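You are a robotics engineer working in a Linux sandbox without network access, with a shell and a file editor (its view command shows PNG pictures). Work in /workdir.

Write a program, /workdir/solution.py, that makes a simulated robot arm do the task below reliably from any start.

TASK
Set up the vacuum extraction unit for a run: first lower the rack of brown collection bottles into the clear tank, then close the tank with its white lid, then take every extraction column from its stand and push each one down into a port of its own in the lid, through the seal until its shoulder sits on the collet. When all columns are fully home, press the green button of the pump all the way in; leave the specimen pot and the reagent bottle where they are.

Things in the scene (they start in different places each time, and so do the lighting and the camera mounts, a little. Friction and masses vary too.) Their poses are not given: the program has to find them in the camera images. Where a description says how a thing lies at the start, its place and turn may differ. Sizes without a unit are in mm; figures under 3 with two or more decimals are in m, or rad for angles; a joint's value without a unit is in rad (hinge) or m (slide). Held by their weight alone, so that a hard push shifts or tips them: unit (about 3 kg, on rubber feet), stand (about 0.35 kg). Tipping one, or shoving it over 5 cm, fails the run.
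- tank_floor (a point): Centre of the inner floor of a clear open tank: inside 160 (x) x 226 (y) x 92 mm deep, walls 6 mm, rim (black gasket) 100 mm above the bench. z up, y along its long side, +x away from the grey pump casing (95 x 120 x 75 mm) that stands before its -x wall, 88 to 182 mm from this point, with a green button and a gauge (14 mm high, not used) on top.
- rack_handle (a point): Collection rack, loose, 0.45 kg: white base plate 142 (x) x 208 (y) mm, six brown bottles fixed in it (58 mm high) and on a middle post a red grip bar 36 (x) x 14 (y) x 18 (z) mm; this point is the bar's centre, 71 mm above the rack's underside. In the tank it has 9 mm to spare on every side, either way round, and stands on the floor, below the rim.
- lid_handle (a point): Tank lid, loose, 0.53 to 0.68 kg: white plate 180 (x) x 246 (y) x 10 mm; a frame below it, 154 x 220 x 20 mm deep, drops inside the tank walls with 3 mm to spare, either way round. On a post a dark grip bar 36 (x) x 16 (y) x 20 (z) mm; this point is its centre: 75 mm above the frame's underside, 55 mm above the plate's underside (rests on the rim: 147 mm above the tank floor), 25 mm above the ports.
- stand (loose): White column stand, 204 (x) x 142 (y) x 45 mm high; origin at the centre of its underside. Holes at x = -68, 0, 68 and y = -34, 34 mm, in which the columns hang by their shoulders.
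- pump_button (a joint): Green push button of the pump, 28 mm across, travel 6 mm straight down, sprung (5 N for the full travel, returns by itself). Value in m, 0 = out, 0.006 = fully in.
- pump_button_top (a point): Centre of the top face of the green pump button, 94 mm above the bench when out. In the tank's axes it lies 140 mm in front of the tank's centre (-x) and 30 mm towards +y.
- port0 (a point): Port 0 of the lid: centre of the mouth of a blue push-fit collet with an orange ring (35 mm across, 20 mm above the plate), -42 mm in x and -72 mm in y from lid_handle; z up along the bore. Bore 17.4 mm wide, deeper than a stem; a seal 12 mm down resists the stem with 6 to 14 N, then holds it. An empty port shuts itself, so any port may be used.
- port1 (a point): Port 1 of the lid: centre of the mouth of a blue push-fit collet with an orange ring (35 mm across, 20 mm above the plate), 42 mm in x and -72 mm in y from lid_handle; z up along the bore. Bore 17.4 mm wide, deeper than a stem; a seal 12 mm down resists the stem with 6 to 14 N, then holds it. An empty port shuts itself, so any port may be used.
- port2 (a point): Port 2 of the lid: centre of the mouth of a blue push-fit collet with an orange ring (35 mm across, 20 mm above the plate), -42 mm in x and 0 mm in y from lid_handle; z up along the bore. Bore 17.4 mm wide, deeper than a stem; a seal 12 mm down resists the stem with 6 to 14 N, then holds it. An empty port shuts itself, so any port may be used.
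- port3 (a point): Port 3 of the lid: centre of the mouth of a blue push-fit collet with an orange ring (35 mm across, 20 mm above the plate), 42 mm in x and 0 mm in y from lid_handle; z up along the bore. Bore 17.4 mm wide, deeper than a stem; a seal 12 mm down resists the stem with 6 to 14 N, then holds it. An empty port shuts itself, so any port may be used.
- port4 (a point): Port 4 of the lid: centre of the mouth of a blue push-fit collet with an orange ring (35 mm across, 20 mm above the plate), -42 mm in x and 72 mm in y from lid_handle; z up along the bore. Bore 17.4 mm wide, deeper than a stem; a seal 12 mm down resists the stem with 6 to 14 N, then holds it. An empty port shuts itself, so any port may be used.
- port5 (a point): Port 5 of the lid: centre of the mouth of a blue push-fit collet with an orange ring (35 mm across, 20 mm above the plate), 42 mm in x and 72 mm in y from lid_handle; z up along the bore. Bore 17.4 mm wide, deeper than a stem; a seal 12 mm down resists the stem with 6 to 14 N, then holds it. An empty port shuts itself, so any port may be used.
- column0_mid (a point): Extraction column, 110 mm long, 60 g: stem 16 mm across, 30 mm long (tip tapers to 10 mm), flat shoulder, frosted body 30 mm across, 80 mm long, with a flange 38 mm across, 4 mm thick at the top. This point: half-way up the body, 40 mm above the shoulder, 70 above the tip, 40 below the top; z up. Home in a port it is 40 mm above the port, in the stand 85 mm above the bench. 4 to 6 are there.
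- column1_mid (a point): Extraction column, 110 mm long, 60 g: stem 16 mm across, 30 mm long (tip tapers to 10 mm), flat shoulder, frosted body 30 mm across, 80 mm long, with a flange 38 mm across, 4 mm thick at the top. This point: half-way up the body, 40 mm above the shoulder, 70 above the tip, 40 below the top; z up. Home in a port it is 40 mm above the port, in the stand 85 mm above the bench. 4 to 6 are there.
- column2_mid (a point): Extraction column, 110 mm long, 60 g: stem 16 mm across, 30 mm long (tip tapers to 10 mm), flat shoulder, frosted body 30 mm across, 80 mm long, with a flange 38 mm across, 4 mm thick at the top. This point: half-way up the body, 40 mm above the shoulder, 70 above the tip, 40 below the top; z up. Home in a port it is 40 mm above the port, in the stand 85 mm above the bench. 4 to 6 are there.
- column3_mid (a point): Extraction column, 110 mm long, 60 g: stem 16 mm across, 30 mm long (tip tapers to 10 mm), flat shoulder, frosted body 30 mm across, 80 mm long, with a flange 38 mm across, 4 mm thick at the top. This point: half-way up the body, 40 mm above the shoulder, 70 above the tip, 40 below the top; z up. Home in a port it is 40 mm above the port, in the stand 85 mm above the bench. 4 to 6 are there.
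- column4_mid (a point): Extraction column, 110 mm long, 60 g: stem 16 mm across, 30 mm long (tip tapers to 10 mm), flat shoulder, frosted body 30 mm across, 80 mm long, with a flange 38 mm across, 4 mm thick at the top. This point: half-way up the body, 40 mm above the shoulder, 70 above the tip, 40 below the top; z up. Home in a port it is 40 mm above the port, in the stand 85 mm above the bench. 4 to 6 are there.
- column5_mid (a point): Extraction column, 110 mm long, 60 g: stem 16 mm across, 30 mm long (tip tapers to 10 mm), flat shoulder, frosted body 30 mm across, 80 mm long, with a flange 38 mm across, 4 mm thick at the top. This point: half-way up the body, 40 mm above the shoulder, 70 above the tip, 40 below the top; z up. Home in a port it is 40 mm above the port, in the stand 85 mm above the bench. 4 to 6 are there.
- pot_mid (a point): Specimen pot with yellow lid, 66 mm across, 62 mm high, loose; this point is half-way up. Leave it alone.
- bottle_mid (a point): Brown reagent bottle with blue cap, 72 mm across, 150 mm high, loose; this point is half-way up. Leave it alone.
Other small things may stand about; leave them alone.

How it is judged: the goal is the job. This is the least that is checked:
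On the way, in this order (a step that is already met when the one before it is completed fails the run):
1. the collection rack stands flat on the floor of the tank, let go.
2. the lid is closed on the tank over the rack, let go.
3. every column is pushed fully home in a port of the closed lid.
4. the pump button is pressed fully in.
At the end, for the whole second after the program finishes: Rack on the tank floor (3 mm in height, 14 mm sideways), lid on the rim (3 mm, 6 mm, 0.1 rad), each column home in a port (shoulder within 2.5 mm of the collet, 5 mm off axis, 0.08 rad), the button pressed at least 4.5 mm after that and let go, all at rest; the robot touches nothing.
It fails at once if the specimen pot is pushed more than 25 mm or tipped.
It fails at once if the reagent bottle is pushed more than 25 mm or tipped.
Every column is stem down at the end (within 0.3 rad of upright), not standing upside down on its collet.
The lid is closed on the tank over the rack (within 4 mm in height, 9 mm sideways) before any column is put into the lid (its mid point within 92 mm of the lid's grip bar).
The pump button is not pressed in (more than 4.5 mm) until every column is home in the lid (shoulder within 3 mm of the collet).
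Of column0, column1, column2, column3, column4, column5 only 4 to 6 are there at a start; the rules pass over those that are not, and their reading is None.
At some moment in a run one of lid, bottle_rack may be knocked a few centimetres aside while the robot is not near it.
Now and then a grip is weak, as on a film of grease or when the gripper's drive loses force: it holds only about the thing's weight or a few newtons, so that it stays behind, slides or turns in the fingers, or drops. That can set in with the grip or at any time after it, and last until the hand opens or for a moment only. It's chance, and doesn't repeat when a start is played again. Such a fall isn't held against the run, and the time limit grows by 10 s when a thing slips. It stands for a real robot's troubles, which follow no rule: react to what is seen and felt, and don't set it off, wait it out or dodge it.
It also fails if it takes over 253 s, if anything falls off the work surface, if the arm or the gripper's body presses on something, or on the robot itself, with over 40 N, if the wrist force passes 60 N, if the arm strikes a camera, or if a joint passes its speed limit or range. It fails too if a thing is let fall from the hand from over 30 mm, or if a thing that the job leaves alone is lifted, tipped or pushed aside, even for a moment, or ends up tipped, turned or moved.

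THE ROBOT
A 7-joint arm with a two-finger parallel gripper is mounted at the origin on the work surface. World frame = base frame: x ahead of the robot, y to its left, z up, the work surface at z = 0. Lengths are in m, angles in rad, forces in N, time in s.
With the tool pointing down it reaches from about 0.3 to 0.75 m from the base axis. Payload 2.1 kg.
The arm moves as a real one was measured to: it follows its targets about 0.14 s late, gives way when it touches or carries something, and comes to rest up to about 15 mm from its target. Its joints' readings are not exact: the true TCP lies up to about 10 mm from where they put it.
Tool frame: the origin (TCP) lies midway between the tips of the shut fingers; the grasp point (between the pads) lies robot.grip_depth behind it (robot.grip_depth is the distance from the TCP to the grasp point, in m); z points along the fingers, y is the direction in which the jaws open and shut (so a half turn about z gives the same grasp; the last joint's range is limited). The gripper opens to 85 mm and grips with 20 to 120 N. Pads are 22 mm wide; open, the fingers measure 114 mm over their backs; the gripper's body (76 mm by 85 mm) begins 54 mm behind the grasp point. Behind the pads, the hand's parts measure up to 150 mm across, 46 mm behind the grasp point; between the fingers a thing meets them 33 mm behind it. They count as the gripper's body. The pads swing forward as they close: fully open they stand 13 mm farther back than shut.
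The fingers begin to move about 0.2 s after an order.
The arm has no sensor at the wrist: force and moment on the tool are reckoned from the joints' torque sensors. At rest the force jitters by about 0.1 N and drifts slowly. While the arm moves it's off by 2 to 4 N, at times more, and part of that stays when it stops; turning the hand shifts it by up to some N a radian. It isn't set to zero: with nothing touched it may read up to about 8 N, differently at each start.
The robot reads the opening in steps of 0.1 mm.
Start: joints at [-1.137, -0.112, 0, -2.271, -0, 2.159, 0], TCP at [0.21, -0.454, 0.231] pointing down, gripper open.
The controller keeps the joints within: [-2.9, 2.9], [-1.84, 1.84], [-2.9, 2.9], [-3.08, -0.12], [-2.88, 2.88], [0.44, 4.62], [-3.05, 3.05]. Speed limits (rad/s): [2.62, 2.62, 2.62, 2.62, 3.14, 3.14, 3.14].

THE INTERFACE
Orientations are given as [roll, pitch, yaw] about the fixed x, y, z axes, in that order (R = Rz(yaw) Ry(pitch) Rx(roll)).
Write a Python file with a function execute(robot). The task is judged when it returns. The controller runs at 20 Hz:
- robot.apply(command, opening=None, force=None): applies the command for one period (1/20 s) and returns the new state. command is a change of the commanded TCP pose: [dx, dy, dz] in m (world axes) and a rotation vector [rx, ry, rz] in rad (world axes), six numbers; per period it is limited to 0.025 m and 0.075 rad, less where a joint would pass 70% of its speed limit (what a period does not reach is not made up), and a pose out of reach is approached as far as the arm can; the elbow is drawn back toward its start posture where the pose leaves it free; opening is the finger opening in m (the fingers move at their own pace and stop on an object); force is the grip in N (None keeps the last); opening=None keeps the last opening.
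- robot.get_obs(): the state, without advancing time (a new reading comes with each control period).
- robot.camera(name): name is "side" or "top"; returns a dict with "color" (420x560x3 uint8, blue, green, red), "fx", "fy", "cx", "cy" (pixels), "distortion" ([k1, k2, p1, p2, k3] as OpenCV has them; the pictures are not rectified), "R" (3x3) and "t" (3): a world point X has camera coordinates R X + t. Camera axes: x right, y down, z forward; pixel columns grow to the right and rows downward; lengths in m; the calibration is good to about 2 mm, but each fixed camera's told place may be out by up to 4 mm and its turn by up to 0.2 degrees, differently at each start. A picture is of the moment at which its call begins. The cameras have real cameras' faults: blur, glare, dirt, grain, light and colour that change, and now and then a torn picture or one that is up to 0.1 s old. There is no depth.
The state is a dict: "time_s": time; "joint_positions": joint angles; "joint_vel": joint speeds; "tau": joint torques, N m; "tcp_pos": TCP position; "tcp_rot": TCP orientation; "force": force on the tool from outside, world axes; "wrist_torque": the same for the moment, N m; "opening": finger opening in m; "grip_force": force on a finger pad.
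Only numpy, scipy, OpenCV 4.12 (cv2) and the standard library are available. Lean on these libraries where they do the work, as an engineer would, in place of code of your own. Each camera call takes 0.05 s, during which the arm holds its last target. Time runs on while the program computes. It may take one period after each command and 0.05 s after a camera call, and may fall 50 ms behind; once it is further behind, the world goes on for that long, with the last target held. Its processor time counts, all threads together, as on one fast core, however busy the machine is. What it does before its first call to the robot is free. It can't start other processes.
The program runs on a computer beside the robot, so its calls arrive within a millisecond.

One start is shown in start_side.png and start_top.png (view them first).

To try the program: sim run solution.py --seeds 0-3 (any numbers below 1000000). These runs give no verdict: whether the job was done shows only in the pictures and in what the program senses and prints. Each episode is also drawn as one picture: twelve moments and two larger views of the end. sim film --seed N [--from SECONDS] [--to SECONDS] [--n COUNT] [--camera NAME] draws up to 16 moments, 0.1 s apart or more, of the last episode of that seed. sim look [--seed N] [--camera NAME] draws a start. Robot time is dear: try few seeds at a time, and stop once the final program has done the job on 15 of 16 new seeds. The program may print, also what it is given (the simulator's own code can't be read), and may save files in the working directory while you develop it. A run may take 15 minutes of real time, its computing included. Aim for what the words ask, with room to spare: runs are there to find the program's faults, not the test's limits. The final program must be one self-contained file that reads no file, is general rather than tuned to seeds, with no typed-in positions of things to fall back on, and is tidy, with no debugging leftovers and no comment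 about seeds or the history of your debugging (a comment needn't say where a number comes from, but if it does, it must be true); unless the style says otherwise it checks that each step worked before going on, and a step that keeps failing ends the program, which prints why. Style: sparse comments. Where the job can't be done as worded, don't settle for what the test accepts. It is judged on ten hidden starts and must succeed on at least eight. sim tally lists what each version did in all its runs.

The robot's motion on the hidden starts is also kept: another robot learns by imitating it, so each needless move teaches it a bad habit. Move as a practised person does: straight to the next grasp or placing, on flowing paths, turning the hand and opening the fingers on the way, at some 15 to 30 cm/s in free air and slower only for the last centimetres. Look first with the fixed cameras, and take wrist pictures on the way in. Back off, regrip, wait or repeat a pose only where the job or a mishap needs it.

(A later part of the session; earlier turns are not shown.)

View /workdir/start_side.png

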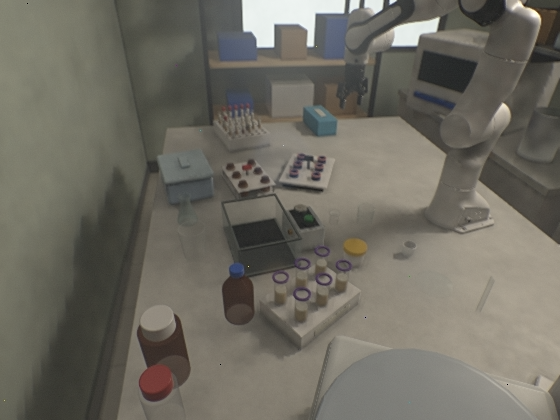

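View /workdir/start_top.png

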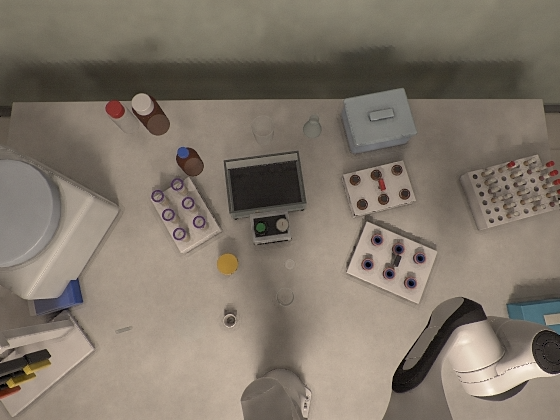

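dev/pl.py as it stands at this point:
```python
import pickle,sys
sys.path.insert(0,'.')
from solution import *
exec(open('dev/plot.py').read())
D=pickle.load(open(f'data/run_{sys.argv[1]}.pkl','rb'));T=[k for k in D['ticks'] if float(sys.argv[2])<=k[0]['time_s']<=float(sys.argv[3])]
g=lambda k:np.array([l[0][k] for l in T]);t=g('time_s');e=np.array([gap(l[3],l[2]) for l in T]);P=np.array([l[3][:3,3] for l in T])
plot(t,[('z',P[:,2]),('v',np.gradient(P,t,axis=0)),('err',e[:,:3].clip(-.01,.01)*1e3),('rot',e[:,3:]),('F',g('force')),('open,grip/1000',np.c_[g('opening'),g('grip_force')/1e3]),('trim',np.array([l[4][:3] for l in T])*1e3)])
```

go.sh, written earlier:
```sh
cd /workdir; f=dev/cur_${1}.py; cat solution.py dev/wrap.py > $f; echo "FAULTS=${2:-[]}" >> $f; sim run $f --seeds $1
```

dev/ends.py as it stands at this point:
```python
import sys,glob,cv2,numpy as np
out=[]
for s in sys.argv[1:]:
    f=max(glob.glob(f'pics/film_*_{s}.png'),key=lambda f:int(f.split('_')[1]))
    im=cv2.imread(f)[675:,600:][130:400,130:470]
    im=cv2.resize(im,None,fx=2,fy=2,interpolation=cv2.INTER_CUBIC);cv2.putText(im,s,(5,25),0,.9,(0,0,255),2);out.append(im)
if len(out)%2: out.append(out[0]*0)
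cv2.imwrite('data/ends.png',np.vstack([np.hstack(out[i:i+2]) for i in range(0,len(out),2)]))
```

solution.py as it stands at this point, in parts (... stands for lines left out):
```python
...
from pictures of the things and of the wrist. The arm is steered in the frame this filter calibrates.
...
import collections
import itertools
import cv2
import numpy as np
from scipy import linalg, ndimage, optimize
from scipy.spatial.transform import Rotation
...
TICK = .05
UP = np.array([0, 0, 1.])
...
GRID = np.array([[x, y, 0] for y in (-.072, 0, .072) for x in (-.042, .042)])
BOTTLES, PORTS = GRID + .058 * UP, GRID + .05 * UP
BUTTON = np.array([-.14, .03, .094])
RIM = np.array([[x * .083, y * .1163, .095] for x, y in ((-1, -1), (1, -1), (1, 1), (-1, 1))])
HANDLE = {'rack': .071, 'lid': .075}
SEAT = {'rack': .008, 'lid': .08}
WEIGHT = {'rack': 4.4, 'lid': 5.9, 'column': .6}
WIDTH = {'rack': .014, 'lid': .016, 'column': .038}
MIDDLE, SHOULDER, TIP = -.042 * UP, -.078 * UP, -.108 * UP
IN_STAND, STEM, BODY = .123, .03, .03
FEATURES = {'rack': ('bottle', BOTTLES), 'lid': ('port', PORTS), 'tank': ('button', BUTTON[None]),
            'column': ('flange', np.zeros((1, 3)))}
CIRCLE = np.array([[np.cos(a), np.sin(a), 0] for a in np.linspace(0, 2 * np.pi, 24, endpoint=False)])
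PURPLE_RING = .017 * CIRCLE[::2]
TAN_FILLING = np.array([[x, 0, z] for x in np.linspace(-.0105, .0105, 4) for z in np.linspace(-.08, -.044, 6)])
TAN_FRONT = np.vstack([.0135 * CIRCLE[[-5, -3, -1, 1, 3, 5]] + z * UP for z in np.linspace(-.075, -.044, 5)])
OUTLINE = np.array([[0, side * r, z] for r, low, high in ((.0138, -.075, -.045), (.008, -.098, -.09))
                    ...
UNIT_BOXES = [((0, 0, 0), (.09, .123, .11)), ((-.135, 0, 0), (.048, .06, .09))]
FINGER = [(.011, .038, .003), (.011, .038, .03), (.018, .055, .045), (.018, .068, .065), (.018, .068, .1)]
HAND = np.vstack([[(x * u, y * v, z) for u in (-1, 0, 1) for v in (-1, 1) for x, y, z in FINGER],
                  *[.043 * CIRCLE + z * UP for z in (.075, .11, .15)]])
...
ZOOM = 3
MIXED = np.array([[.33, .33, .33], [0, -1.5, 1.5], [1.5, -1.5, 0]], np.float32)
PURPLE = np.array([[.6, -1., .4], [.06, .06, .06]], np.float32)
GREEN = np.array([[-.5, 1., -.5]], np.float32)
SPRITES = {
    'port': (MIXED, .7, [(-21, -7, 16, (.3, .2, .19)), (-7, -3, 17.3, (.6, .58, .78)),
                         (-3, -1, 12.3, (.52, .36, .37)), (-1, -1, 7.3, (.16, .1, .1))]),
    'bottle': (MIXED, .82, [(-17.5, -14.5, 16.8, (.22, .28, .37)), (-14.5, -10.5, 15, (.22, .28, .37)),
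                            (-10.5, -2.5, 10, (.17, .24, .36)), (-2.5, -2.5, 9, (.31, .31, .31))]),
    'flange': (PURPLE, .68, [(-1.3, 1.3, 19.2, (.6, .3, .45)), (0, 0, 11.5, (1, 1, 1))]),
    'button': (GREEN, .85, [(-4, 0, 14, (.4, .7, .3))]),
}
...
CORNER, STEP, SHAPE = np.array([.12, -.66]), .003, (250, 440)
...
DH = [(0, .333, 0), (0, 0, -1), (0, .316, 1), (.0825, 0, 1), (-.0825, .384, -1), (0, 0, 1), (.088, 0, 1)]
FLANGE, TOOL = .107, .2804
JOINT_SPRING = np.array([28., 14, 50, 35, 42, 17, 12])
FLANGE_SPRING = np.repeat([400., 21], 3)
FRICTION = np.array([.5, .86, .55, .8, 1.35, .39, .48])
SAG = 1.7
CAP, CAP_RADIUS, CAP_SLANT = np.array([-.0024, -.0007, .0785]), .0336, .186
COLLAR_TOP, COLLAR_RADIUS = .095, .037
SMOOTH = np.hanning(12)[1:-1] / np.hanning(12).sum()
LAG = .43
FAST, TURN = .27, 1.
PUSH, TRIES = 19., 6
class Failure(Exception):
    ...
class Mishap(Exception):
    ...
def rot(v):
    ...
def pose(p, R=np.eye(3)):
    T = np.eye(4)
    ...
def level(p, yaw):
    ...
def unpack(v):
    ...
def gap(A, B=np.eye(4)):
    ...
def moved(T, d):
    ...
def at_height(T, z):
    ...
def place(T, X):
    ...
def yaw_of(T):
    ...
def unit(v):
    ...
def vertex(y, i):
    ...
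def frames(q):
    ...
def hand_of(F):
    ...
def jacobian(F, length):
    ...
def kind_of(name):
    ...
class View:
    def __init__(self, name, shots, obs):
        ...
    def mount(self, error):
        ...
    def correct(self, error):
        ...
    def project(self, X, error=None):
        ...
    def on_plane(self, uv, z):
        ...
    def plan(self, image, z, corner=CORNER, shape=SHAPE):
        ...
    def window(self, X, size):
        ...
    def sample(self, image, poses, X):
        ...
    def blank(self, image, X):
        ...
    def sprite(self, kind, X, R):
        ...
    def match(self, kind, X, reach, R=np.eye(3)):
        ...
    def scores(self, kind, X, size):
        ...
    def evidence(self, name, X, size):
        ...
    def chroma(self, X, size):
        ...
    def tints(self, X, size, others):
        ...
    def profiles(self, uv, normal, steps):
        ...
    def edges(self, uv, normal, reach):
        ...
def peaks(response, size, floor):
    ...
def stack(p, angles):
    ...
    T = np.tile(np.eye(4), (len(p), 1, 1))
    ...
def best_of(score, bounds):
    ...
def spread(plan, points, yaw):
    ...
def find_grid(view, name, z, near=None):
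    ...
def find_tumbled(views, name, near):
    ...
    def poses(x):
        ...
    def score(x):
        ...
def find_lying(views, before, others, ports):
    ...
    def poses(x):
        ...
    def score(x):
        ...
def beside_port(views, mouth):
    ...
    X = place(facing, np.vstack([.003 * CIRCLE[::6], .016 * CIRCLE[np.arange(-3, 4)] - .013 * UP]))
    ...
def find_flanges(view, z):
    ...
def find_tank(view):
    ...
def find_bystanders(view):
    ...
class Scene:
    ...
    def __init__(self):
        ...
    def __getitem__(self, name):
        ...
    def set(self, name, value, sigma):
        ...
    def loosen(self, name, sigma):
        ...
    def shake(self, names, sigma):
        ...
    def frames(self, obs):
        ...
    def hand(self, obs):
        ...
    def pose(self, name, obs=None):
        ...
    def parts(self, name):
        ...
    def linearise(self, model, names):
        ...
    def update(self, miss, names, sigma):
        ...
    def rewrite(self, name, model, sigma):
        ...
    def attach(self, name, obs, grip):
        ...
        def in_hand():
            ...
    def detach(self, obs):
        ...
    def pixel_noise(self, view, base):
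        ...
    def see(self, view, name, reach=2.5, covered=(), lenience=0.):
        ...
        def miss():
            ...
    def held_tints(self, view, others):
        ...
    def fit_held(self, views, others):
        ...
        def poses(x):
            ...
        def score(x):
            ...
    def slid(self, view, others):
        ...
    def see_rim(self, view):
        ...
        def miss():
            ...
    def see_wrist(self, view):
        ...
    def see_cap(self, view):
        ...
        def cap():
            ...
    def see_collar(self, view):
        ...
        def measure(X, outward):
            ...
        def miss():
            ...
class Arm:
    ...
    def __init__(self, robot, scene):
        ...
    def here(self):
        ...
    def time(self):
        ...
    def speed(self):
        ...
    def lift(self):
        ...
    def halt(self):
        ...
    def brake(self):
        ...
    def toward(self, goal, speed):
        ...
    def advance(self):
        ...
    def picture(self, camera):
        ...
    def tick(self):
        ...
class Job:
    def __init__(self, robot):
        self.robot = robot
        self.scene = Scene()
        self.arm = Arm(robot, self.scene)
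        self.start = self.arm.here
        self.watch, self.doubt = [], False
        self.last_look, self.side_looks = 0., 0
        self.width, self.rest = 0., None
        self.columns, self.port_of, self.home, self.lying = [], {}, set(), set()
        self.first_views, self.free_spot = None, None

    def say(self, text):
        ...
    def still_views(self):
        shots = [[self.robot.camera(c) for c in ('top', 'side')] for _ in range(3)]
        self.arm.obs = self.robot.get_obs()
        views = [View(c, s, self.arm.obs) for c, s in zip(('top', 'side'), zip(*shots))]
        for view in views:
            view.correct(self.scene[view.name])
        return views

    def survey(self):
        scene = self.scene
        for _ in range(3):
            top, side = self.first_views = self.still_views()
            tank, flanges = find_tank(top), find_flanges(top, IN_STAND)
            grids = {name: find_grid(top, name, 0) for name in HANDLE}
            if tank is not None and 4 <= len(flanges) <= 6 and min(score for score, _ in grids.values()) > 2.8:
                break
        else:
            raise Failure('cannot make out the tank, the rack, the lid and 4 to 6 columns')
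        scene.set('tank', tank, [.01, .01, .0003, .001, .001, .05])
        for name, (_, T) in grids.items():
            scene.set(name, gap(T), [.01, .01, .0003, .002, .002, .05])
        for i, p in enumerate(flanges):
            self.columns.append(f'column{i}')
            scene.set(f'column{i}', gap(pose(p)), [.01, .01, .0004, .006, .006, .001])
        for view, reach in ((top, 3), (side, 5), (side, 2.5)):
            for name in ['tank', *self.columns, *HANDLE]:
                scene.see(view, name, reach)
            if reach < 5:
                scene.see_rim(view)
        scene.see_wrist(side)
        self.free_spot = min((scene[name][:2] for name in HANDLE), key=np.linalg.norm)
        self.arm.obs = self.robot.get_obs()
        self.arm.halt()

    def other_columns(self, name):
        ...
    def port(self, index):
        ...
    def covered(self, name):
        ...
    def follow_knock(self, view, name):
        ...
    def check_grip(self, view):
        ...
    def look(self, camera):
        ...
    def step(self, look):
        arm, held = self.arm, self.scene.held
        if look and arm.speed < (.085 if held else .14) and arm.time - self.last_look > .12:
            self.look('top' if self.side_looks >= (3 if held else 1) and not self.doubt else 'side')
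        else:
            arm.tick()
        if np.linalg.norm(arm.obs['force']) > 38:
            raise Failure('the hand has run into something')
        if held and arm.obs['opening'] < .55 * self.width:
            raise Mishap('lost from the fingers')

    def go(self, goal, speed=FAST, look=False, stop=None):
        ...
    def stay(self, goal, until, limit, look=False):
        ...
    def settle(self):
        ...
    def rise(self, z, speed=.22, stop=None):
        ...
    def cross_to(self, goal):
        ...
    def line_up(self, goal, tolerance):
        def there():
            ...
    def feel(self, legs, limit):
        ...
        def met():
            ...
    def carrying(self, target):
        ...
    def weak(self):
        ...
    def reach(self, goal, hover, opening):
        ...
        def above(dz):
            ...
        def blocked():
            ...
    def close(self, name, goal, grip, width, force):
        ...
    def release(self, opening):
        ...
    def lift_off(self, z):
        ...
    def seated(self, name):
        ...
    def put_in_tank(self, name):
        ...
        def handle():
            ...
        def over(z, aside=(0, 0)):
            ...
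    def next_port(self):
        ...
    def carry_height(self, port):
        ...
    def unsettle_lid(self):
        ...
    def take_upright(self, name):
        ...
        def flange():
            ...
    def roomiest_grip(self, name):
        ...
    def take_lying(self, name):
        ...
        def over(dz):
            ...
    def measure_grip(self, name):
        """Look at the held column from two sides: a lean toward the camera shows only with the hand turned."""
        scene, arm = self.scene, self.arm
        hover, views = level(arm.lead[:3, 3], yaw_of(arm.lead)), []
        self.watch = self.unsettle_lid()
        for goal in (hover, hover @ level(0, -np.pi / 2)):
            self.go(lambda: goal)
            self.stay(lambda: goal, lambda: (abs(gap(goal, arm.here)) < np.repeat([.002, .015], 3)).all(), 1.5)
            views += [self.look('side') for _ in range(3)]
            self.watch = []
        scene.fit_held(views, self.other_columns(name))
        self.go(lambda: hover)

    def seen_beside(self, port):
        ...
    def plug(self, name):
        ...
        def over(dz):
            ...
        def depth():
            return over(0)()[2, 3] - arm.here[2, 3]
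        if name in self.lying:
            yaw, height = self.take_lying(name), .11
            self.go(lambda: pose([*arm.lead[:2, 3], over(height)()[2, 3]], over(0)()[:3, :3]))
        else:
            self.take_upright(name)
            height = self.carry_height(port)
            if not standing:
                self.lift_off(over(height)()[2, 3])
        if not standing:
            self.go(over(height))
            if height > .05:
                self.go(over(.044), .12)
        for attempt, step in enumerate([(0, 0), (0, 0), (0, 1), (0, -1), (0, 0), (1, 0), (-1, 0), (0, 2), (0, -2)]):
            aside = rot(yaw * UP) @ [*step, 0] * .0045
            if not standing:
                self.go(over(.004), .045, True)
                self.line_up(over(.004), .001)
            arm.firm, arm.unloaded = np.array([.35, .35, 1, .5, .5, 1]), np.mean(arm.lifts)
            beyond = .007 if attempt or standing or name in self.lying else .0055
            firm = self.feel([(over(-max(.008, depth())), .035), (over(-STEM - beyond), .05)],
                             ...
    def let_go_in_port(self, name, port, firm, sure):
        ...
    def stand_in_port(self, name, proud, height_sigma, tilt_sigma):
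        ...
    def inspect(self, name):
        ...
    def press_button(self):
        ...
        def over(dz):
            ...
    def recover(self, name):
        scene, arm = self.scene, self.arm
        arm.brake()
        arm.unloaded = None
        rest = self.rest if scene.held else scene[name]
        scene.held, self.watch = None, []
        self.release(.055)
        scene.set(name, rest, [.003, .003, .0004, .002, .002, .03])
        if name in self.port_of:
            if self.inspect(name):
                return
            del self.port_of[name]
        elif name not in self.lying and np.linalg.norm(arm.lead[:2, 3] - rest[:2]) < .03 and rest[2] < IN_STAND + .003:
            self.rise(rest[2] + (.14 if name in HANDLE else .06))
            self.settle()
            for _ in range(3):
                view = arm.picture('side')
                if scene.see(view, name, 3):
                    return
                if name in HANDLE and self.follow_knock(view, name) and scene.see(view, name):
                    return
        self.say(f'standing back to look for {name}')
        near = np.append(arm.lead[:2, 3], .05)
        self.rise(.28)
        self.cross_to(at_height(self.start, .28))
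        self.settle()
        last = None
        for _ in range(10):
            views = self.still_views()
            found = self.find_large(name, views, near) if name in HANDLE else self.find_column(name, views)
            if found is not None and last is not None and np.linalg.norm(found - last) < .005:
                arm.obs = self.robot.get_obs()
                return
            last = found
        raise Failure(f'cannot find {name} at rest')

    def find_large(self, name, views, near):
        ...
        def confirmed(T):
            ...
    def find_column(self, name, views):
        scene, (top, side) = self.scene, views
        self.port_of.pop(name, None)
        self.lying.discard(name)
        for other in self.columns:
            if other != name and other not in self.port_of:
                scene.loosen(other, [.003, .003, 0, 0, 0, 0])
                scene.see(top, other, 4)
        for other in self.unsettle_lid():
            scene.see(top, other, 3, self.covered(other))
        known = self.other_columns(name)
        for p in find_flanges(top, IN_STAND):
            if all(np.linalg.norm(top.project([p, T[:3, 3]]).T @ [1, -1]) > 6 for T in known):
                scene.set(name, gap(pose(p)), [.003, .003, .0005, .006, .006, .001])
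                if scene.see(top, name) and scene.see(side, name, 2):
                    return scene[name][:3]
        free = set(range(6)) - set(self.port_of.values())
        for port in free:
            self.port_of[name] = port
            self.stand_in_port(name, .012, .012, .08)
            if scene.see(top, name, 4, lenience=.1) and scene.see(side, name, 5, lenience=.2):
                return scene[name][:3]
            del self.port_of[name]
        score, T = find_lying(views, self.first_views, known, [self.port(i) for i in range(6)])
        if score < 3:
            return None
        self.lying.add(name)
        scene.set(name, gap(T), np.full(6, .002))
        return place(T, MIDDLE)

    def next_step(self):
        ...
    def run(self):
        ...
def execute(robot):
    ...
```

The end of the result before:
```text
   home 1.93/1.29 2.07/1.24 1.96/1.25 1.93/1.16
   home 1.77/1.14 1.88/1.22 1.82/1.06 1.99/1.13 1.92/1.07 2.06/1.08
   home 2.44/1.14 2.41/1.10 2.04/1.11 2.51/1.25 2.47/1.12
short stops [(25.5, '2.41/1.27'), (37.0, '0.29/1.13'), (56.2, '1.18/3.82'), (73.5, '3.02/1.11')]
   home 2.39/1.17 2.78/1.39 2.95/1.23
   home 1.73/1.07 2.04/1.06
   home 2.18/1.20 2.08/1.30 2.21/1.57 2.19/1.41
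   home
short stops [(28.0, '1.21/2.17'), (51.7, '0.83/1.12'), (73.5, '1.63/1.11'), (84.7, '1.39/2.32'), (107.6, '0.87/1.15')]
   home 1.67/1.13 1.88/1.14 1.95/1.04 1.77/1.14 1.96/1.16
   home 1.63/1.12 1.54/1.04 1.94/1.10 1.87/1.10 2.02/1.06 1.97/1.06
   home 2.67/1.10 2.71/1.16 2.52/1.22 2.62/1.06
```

```bash
cd /workdir && awk 'length>120{print FNR": "length}' solution.py; grep -n DEBUG solution.py; sim run solution.py --seeds 108-111 2>&1 | grep -v drawn; python3 dev/ends.py 108 109 110 111; sim tally | tail -1
```

View /workdir/data/ends.png

```text
seed 108: ran (61.24 s, 0.49 s of it while the program computed)
  peaks (forces smoothed over 0.04 s; joint_speed as a share of its limit): {'wrist_N': 21.64, 'joint_speed': 0.34}
  printed:
      59.9 s  done
seed 109: ran (64.28 s, 0.43 s of it while the program computed)
  peaks (forces smoothed over 0.04 s; joint_speed as a share of its limit): {'wrist_N': 21.84, 'joint_speed': 0.27}
  printed:
      63.0 s  done
seed 110: ran (26.33 s, 0.33 s of it while the program computed)
  peaks (forces smoothed over 0.04 s; joint_speed as a share of its limit): {'wrist_N': 16.06, 'joint_speed': 0.27}
  printed:
      25.0 s  stopped: the hand has run into something
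seed 111: ran (53.95 s, 0.45 s of it while the program computed)
  peaks (forces smoothed over 0.04 s; joint_speed as a share of its limit): {'wrist_N': 22.47, 'joint_speed': 0.28}
  printed:
      52.6 s  done
4 run
version 23, solution.py as it stands: 4 runs, on seeds 108-111; peak wrist force 22 N, highest fall 0 mm, largest shift of a thing to be left alone 0 mm
```

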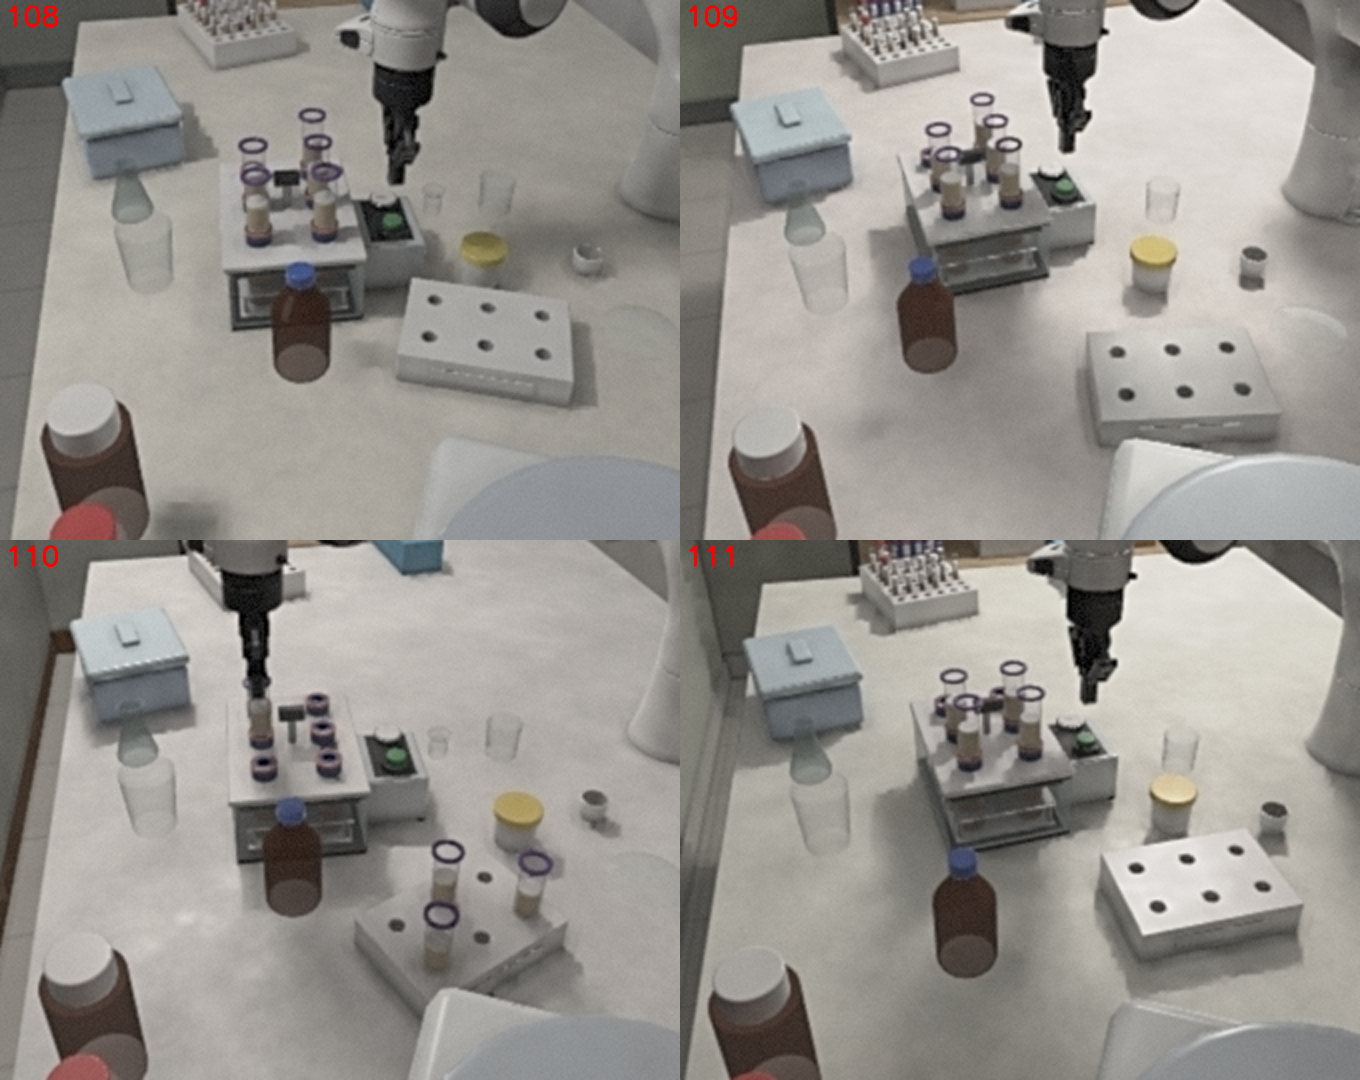

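```bash
cd /workdir && python3 dev/pl.py 0.01307 40.5 43.2; cp data/l.png data/l1.png; python3 dev/pl.py 0.01307 48.5 51.2; python3 -c "
import cv2,numpy as np
a,b=[cv2.imread(f)[:1000] for f in ('data/l1.png','data/l.png')]
cv2.imwrite('data/l.png',cv2.resize(np.hstack([a,b]),None,fx=.6,fy=.8,interpolation=cv2.INTER_AREA))"
```

View /workdir/data/l.png

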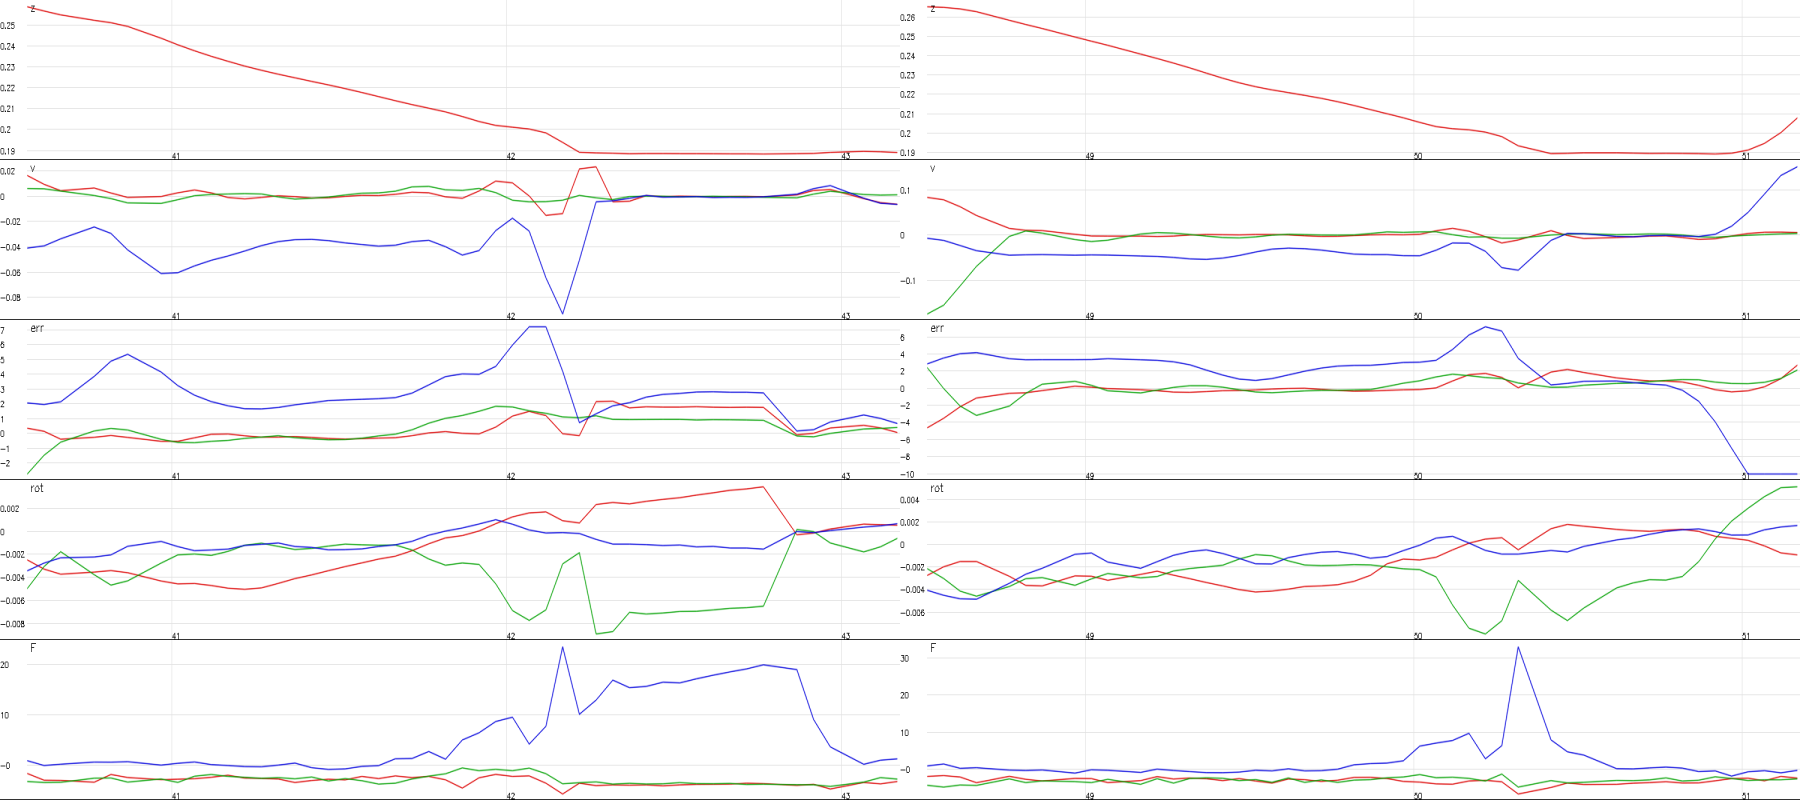

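```bash
cd /workdir && python3 - <<'E'
s=open('solution.py').read()
def rep(a,b):
    global s
    assert s.count(a)==1,(s.count(a),a)
    s=s.replace(a,b)
rep('''        arm, held = self.arm, self.scene.held
        if look and''','''        arm, held, before = self.arm, self.scene.held, self.arm.obs
        if look and''')
rep("        if np.linalg.norm(arm.obs['force']) > 38:\n","        if min(np.linalg.norm(obs['force']) for obs in (before, arm.obs)) > 36:\n")
rep("(over(-STEM - beyond), .05)]","(over(-STEM - beyond), .042)]")
open('solution.py','w').write(s)
E
sim run solution.py --seeds 112-115 2>&1 | grep -v drawn; python3 dev/ends.py 112 113 114 115; sim tally | tail -1
```

View /workdir/data/ends.png

```text
seed 112: ran (71.02 s, 0.27 s of it while the program computed)
  peaks (forces smoothed over 0.04 s; joint_speed as a share of its limit): {'wrist_N': 22.82, 'joint_speed': 0.31}
  printed:
      69.7 s  done
seed 113: ran (65.57 s, 0.27 s of it while the program computed)
  peaks (forces smoothed over 0.04 s; joint_speed as a share of its limit): {'wrist_N': 20.78, 'joint_speed': 0.29}
  printed:
      44.8 s  column0: the grip went weak
      64.3 s  done
seed 114: ran (64.15 s, 0.2 s of it while the program computed)
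  peaks (forces smoothed over 0.04 s; joint_speed as a share of its limit): {'wrist_N': 21.16, 'joint_speed': 0.31}
  printed:
       8.4 s  the lid has moved
      62.9 s  done
seed 115: ran (84.97 s, 0.27 s of it while the program computed)
  peaks (forces smoothed over 0.04 s; joint_speed as a share of its limit): {'wrist_N': 22.0, 'joint_speed': 0.33}
  printed:
      32.8 s  column5 has missed the port
      53.2 s  column0: the grip went weak
      65.0 s  column3: the grip went weak
      83.7 s  done
4 run
version 24, solution.py as it stands: 4 runs, on seeds 112-115; peak wrist force 23 N, highest fall 0 mm, largest shift of a thing to be left alone 0 mm
```

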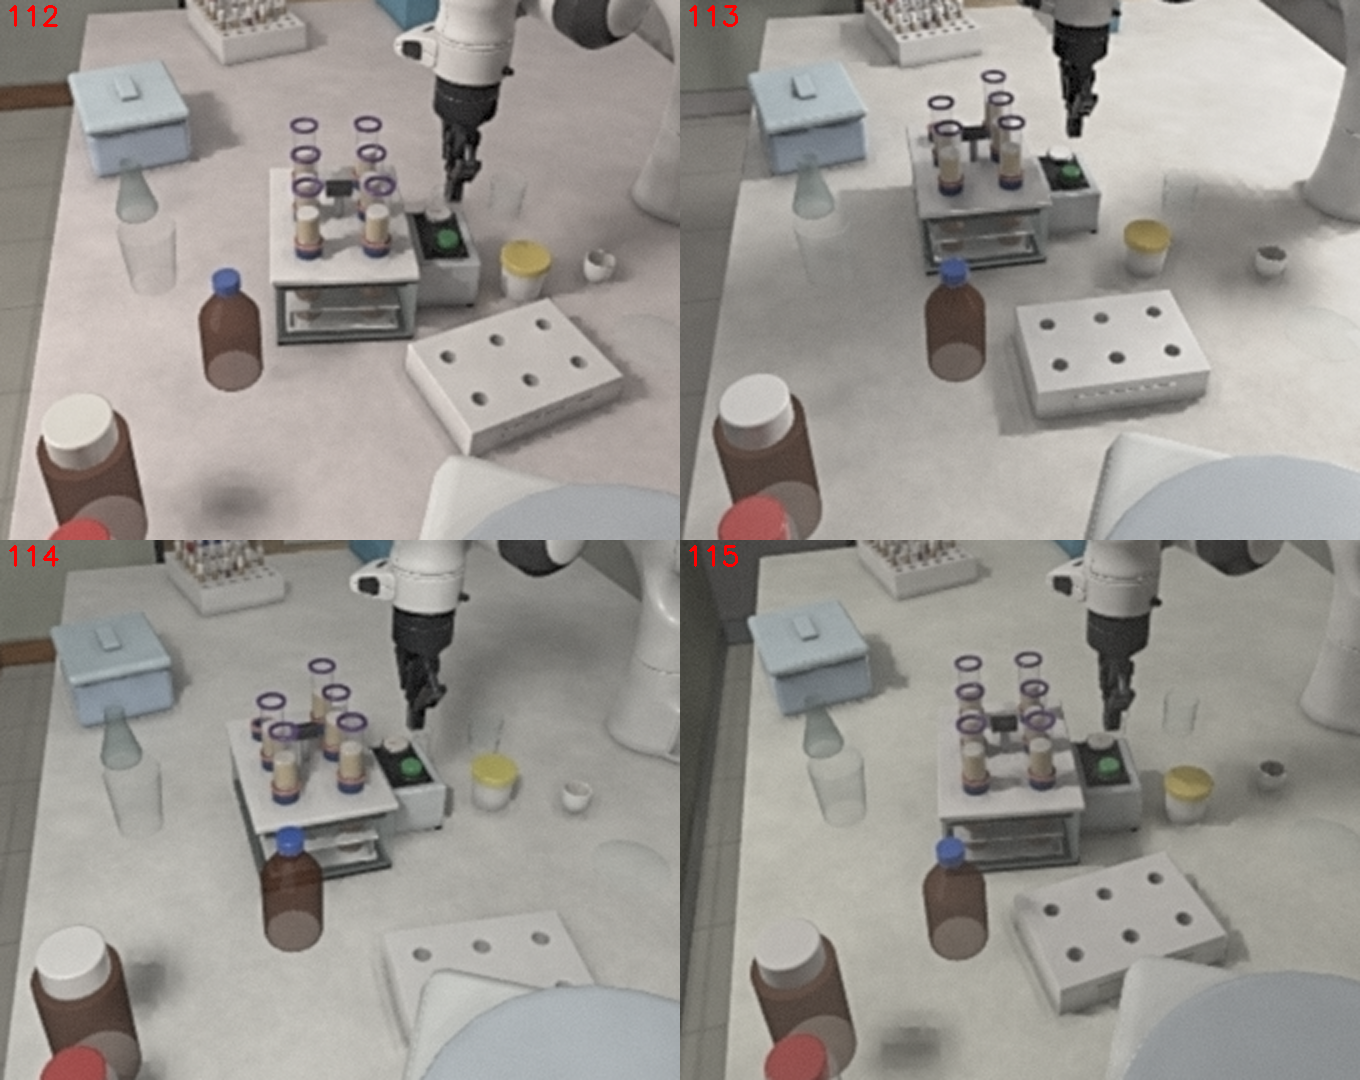

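```bash
cd /workdir && cat > dev/ends.py <<'E'
import sys,glob,cv2,numpy as np
out=[]
for s in sys.argv[1:]:
    f=max(glob.glob(f'pics/film_*_{s}.png'),key=lambda f:int(f.split('_')[1]))
    I=cv2.imread(f)[675:]
    im=cv2.resize(I[130:400,780:1060],None,fx=1.8,fy=1.8,interpolation=cv2.INTER_CUBIC)
    top=cv2.resize(I[100:370,90:340],None,fx=1.8,fy=1.8,interpolation=cv2.INTER_CUBIC)
    im=np.hstack([im,top]);cv2.putText(im,s,(5,25),0,.9,(0,0,255),2);out.append(im)
if len(out)%2: out.append(out[0]*0)
cv2.imwrite('data/ends.png',np.vstack([np.hstack(out[i:i+2]) for i in range(0,len(out),2)]))
E
f=$(sim film --seed 115 --from 31 --to 43 --n 16 --camera side | awk '{print $2}'); python3 - $f <<'E'
import cv2,numpy as np,sys
im=cv2.imread(sys.argv[1])
T=[im[r*225:(r+1)*225,c*300:(c+1)*300] for r in range(4) for c in range(4)]
out=[]
for t in T:
    c=cv2.resize(t[55:135,125:165],None,fx=5,fy=5,interpolation=cv2.INTER_CUBIC); c[:14,:70]=t[:14,:70]; out.append(c)
cv2.imwrite('data/z3.png',np.vstack([np.hstack(out[i:i+8]) for i in (0,8)]))
E
sim run solution.py --seeds 116-119 2>&1 | grep -v drawn; python3 dev/ends.py 114 115 116 117 118 119; sim tally | tail -1
```

View /workdir/data/ends.png

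View /workdir/data/z3.png

```text
seed 116: ran (60.38 s, 2.12 s of it while the program computed)
  peaks (forces smoothed over 0.04 s; joint_speed as a share of its limit): {'wrist_N': 21.31, 'joint_speed': 0.35}
  printed:
      37.5 s  column1: the grip went weak
      49.2 s  column3: the grip went weak
      50.5 s  standing back to look for column3
      58.9 s  stopped: cannot find column3 at rest
seed 117: ran (76.71 s, 0.41 s of it while the program computed)
  peaks (forces smoothed over 0.04 s; joint_speed as a share of its limit): {'wrist_N': 22.26, 'joint_speed': 0.41}
  printed:
      47.8 s  column0 has missed the port
      75.4 s  done
seed 118: ran (72.5 s, 0.35 s of it while the program computed)
  peaks (forces smoothed over 0.04 s; joint_speed as a share of its limit): {'wrist_N': 21.73, 'joint_speed': 0.36}
  printed:
      24.1 s  column4 has missed the port
      36.1 s  column0: the grip went weak
      71.2 s  done
seed 119: ran (63.3 s, 0.25 s of it while the program computed)
  peaks (forces smoothed over 0.04 s; joint_speed as a share of its limit): {'wrist_N': 21.26, 'joint_speed': 0.35}
  printed:
      62.0 s  done
4 run
version 24, solution.py as it stands: 8 runs, on seeds 112-119; peak wrist force 23 N, highest fall 0 mm, largest shift of a thing to be left alone 0 mm
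```

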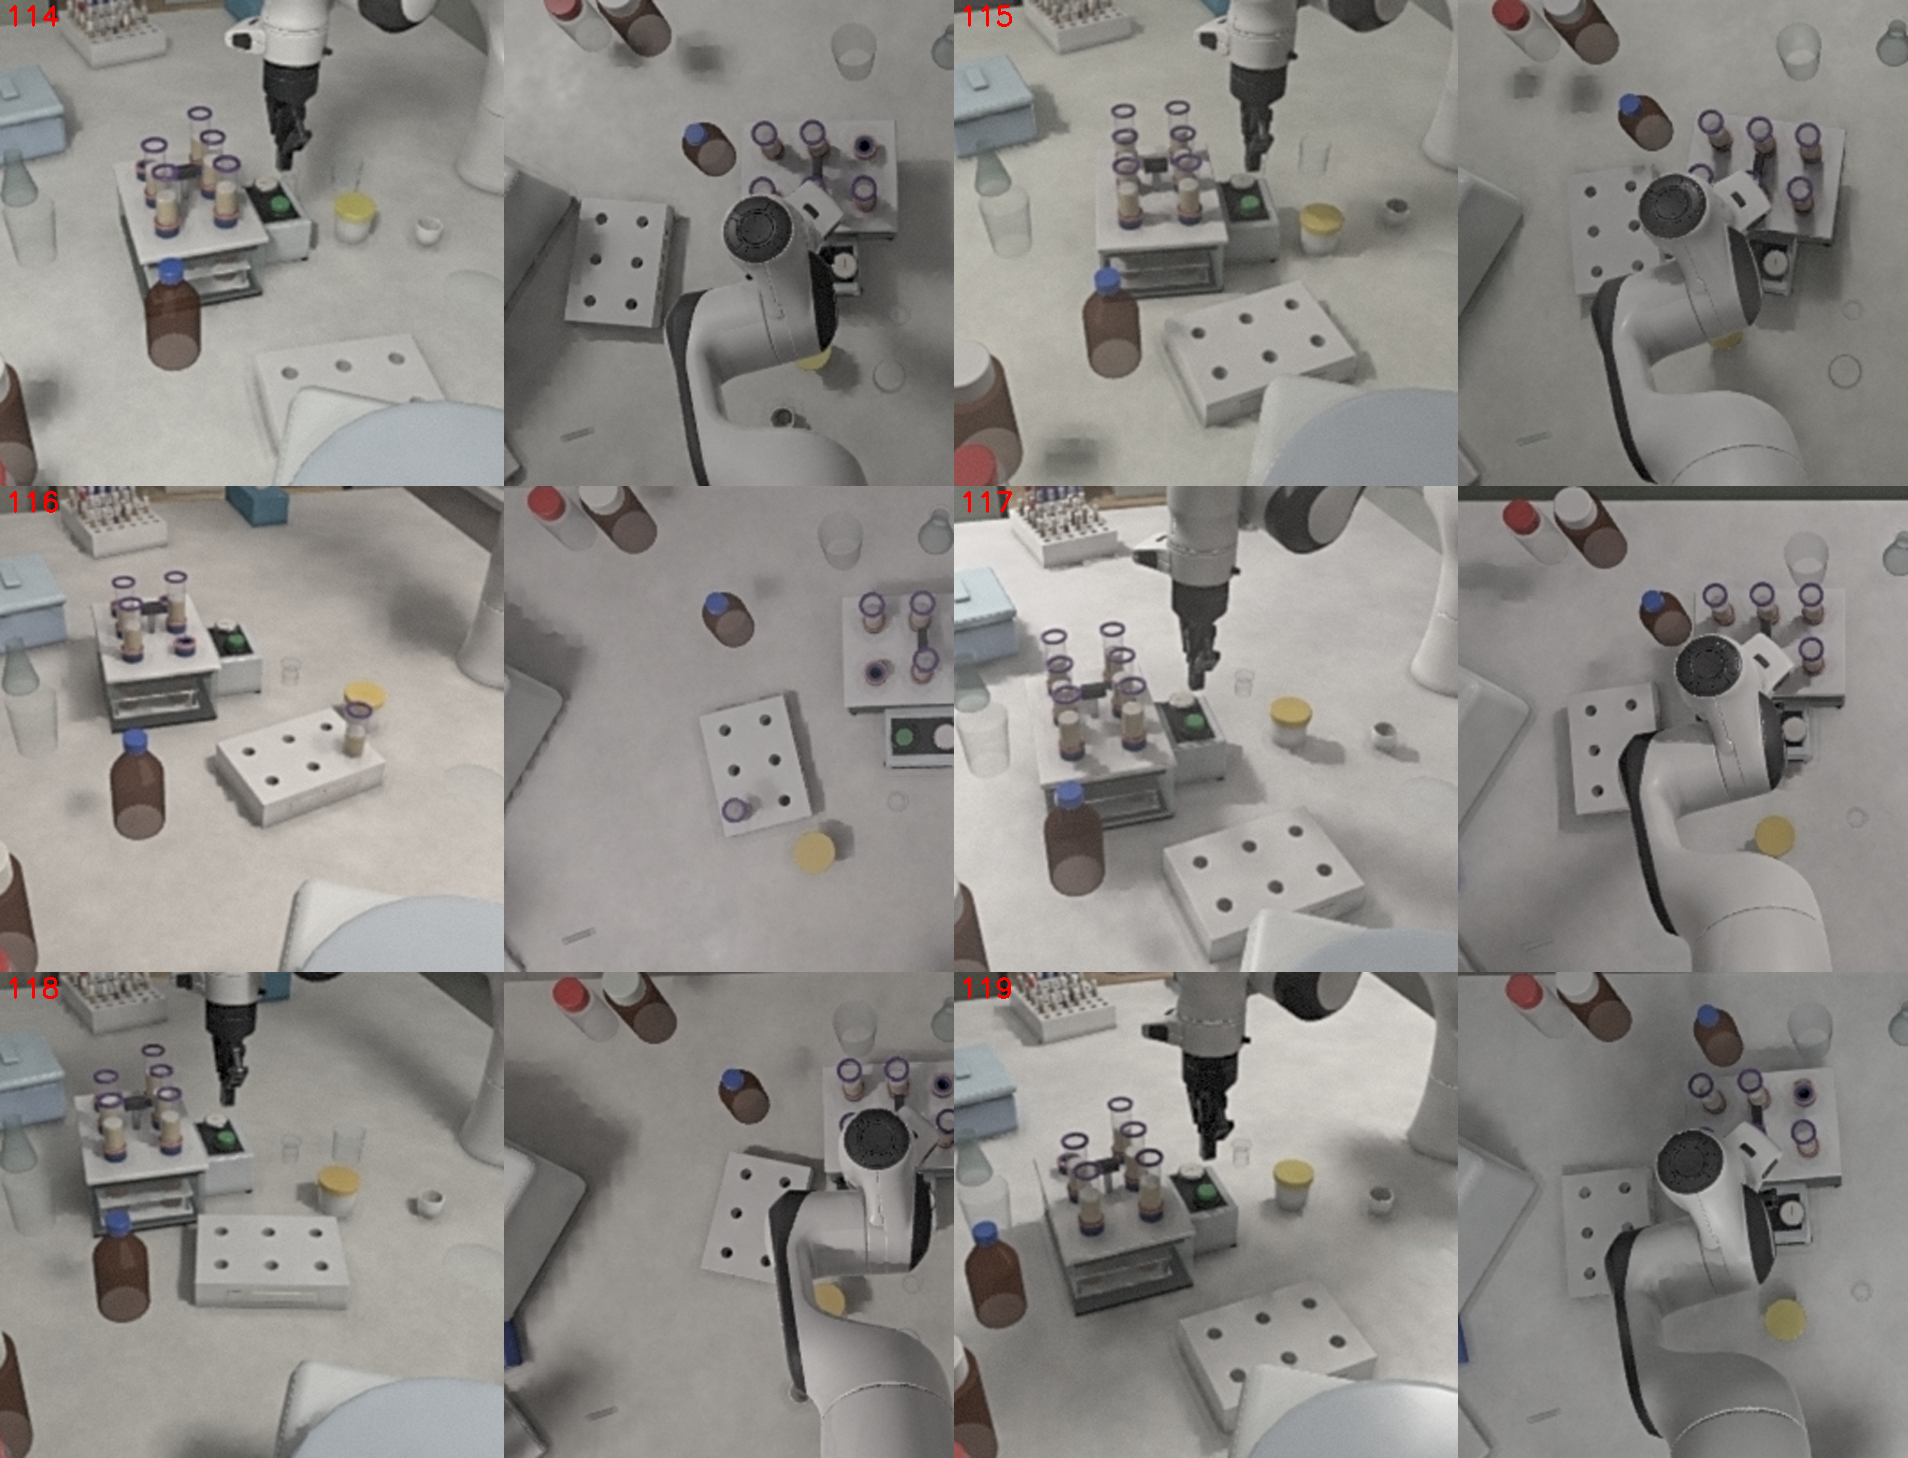

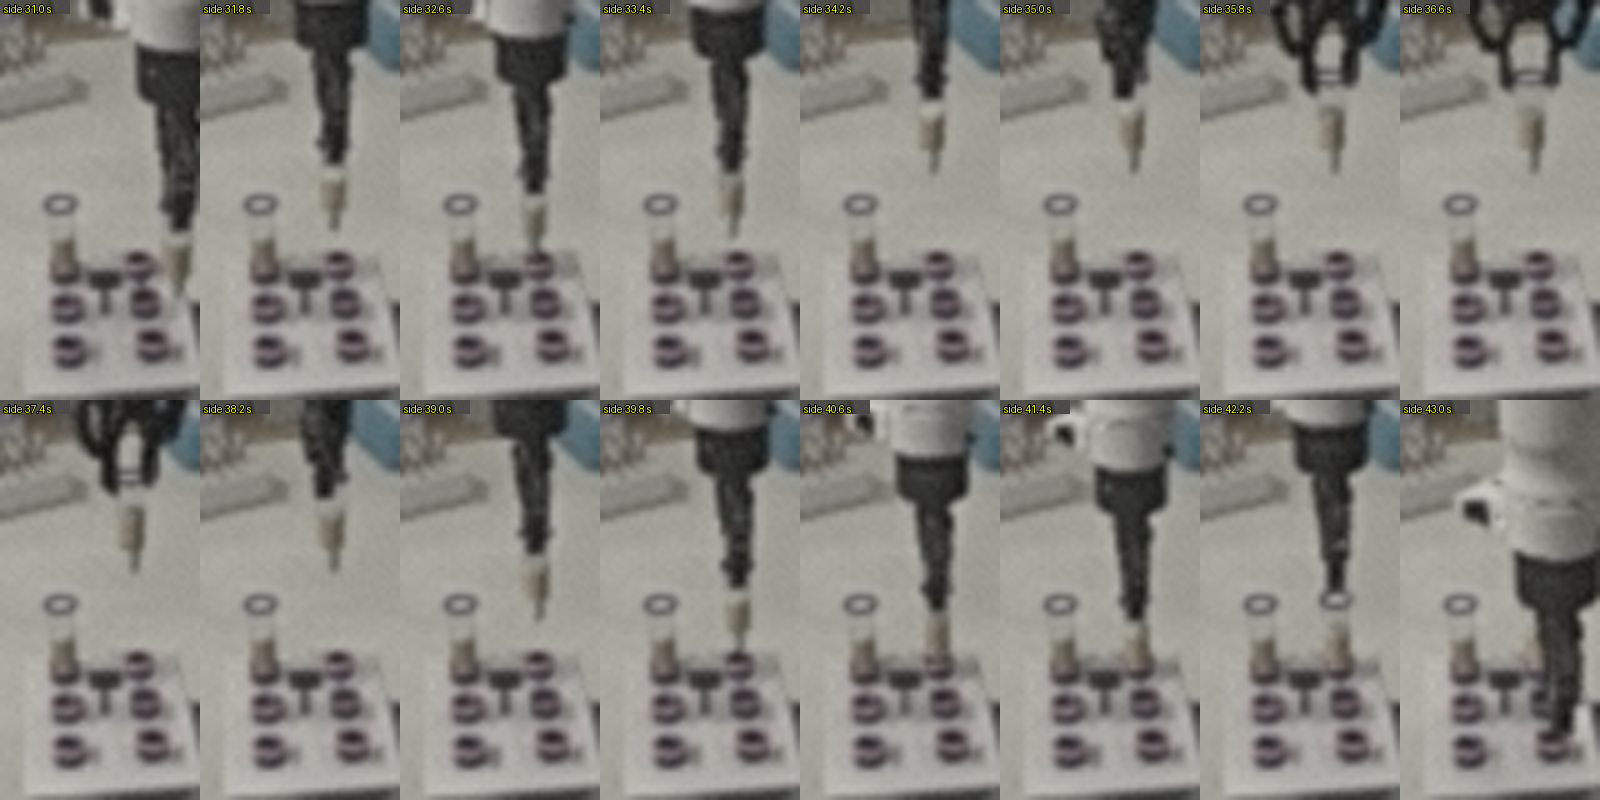

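```bash
cd /workdir && python3 - <<'E'
s=open('solution.py').read()
def rep(a,b):
    global s
    assert s.count(a)==1,(s.count(a),a)
    s=s.replace(a,b)
rep("self.first_views, self.free_spot = None, None","self.first_views, self.free_spot, self.holes = None, None, None")
rep('''        self.arm.obs = self.robot.get_obs()
        self.arm.halt()
''','''        self.holes = np.array([scene[name][:3] for name in self.columns])
        self.arm.obs = self.robot.get_obs()
        self.arm.halt()
''')
rep('''                if scene.see(top, name) and scene.see(side, name, 2):
                    return scene[name][:3]
''','''                over_hole = np.linalg.norm(self.holes - p, axis=1).min() < .01
                if scene.see(top, name) and (scene.see(side, name, 2) or over_hole):
                    return scene[name][:3]
''')
rep('''                if scene.see(view, name, 3):
                    return
''','''                if scene.see(view, name, 3, lenience=0 if name in HANDLE else .2):
                    return
''')
rep('''        scene.fit_held(views, self.other_columns(name))
''','''        tip = place(unpack(scene[name]), TIP)
        scene.fit_held(views, self.other_columns(name))
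        shift = place(unpack(scene[name]), TIP) - tip
        self.say(f'its tip has shifted in the hand by {np.round(1000 * shift)} mm')
''')
open('solution.py','w').write(s)
E
bash dev/go.sh 116 "[dict(kind='open',name='column',when='n==3',to=.05,dur=.4)]" | tail -22; python3 - <<'E'
import pickle,sys,glob,os
sys.path.insert(0,'/workdir')
from solution import *
D=pickle.load(open(max(glob.glob('/workdir/data/run_*.pkl'),key=os.path.getmtime),'rb'));P=D['pics']
S=Scene();S.x,S.part=P[7][3].copy(),P[7][4];V=[]
for k in (0,1):
    v=View(P[k][0],[dict(p[2],color=cv2.imdecode(p[2]['color'],1)) for p in P[k:6:2]],P[k][1]);v.correct(S[v.name]);V.append(v)
C=[c for c in S.part if kind_of(c)=='column']
for c in C: print(c,[round(v.match('flange',S[c][:3],3)[1],2) for v in V])
class R:
    def get_obs(s): return P[0][1]
J=Job(R());J.scene=S;J.columns=C;J.first_views=V;J.holes=np.array([S[c][:3] for c in C])
for c in C: was=S[c][:3];print(c,J.find_column(c,V)-was)
E
```

```text
seed 116: ran (58.47 s, 0.67 s of it while the program computed)
  peaks (forces smoothed over 0.04 s; joint_speed as a share of its limit): {'wrist_N': 21.26, 'joint_speed': 0.35}
  printed:
       25.8 feel True [-2.3 -0.8 32.2] F 19.4 inhand [-0.    -0.     0.018  0.    -0.001]
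       33.6 feel True [-1.9 -0.3 31.5] F 20.3 inhand [ 0.    -0.     0.019  0.    -0.001]
       41.3 feel True [-1.5 -0.3 31.5] F 19.6 inhand [-0.    -0.     0.018  0.    -0.   ]
       INJECT 45.0 {'kind': 'open', 'name': 'column', 'when': 'n==3', 'to': 0.05, 'dur': 0.4, 't0': 45.025} [0.3801 0.2178 0.1045]
       45.8 feel True [ 204.8 -218.6  106.7] F 9.4 inhand [ 0.    -0.     0.019  0.    -0.001]
      45.8 s  column3: the grip went weak
       53.1 feel True [-2.1 -1.3 31.5] F 20.4 inhand [ 0.    -0.     0.019  0.    -0.002]
      57.0 s  done
    joints [ 0.0061  0.009   0.0032 -0.0046 -0.0035 -0.001   0.0001] marks [-0.0001  0.     -0.0017  0.0007]
    key 0.00656
seed 116 drawn, picture: /workdir/pics/film_62_116.png
1 run
column0 [0.84, 0.76]
column1 [0.84, 0.91]
column2 [0.82, 0.9]
column3 [0.8, 0.65]
Traceback (most recent call last):
  File "<stdin>", line 13, in <module>
  File "/workdir/solution.py", line 1346, in find_column
    scene.loosen(other, [.003, .003, 0, 0, 0, 0])
    ~~~~~~~~~~~~^^^^^^^^^^^^^^^^^^^^^^^^^^^^^^^^^
  File "/workdir/solution.py", line 474, in loosen
    self.P[self.part[name], self.part[name]] += np.square(sigma)
    ~~~~~~^^^^^^^^^^^^^^^^^^^^^^^^^^^^^^^^^^
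IndexError: index 47 is out of bounds for axis 0 with size 23
```

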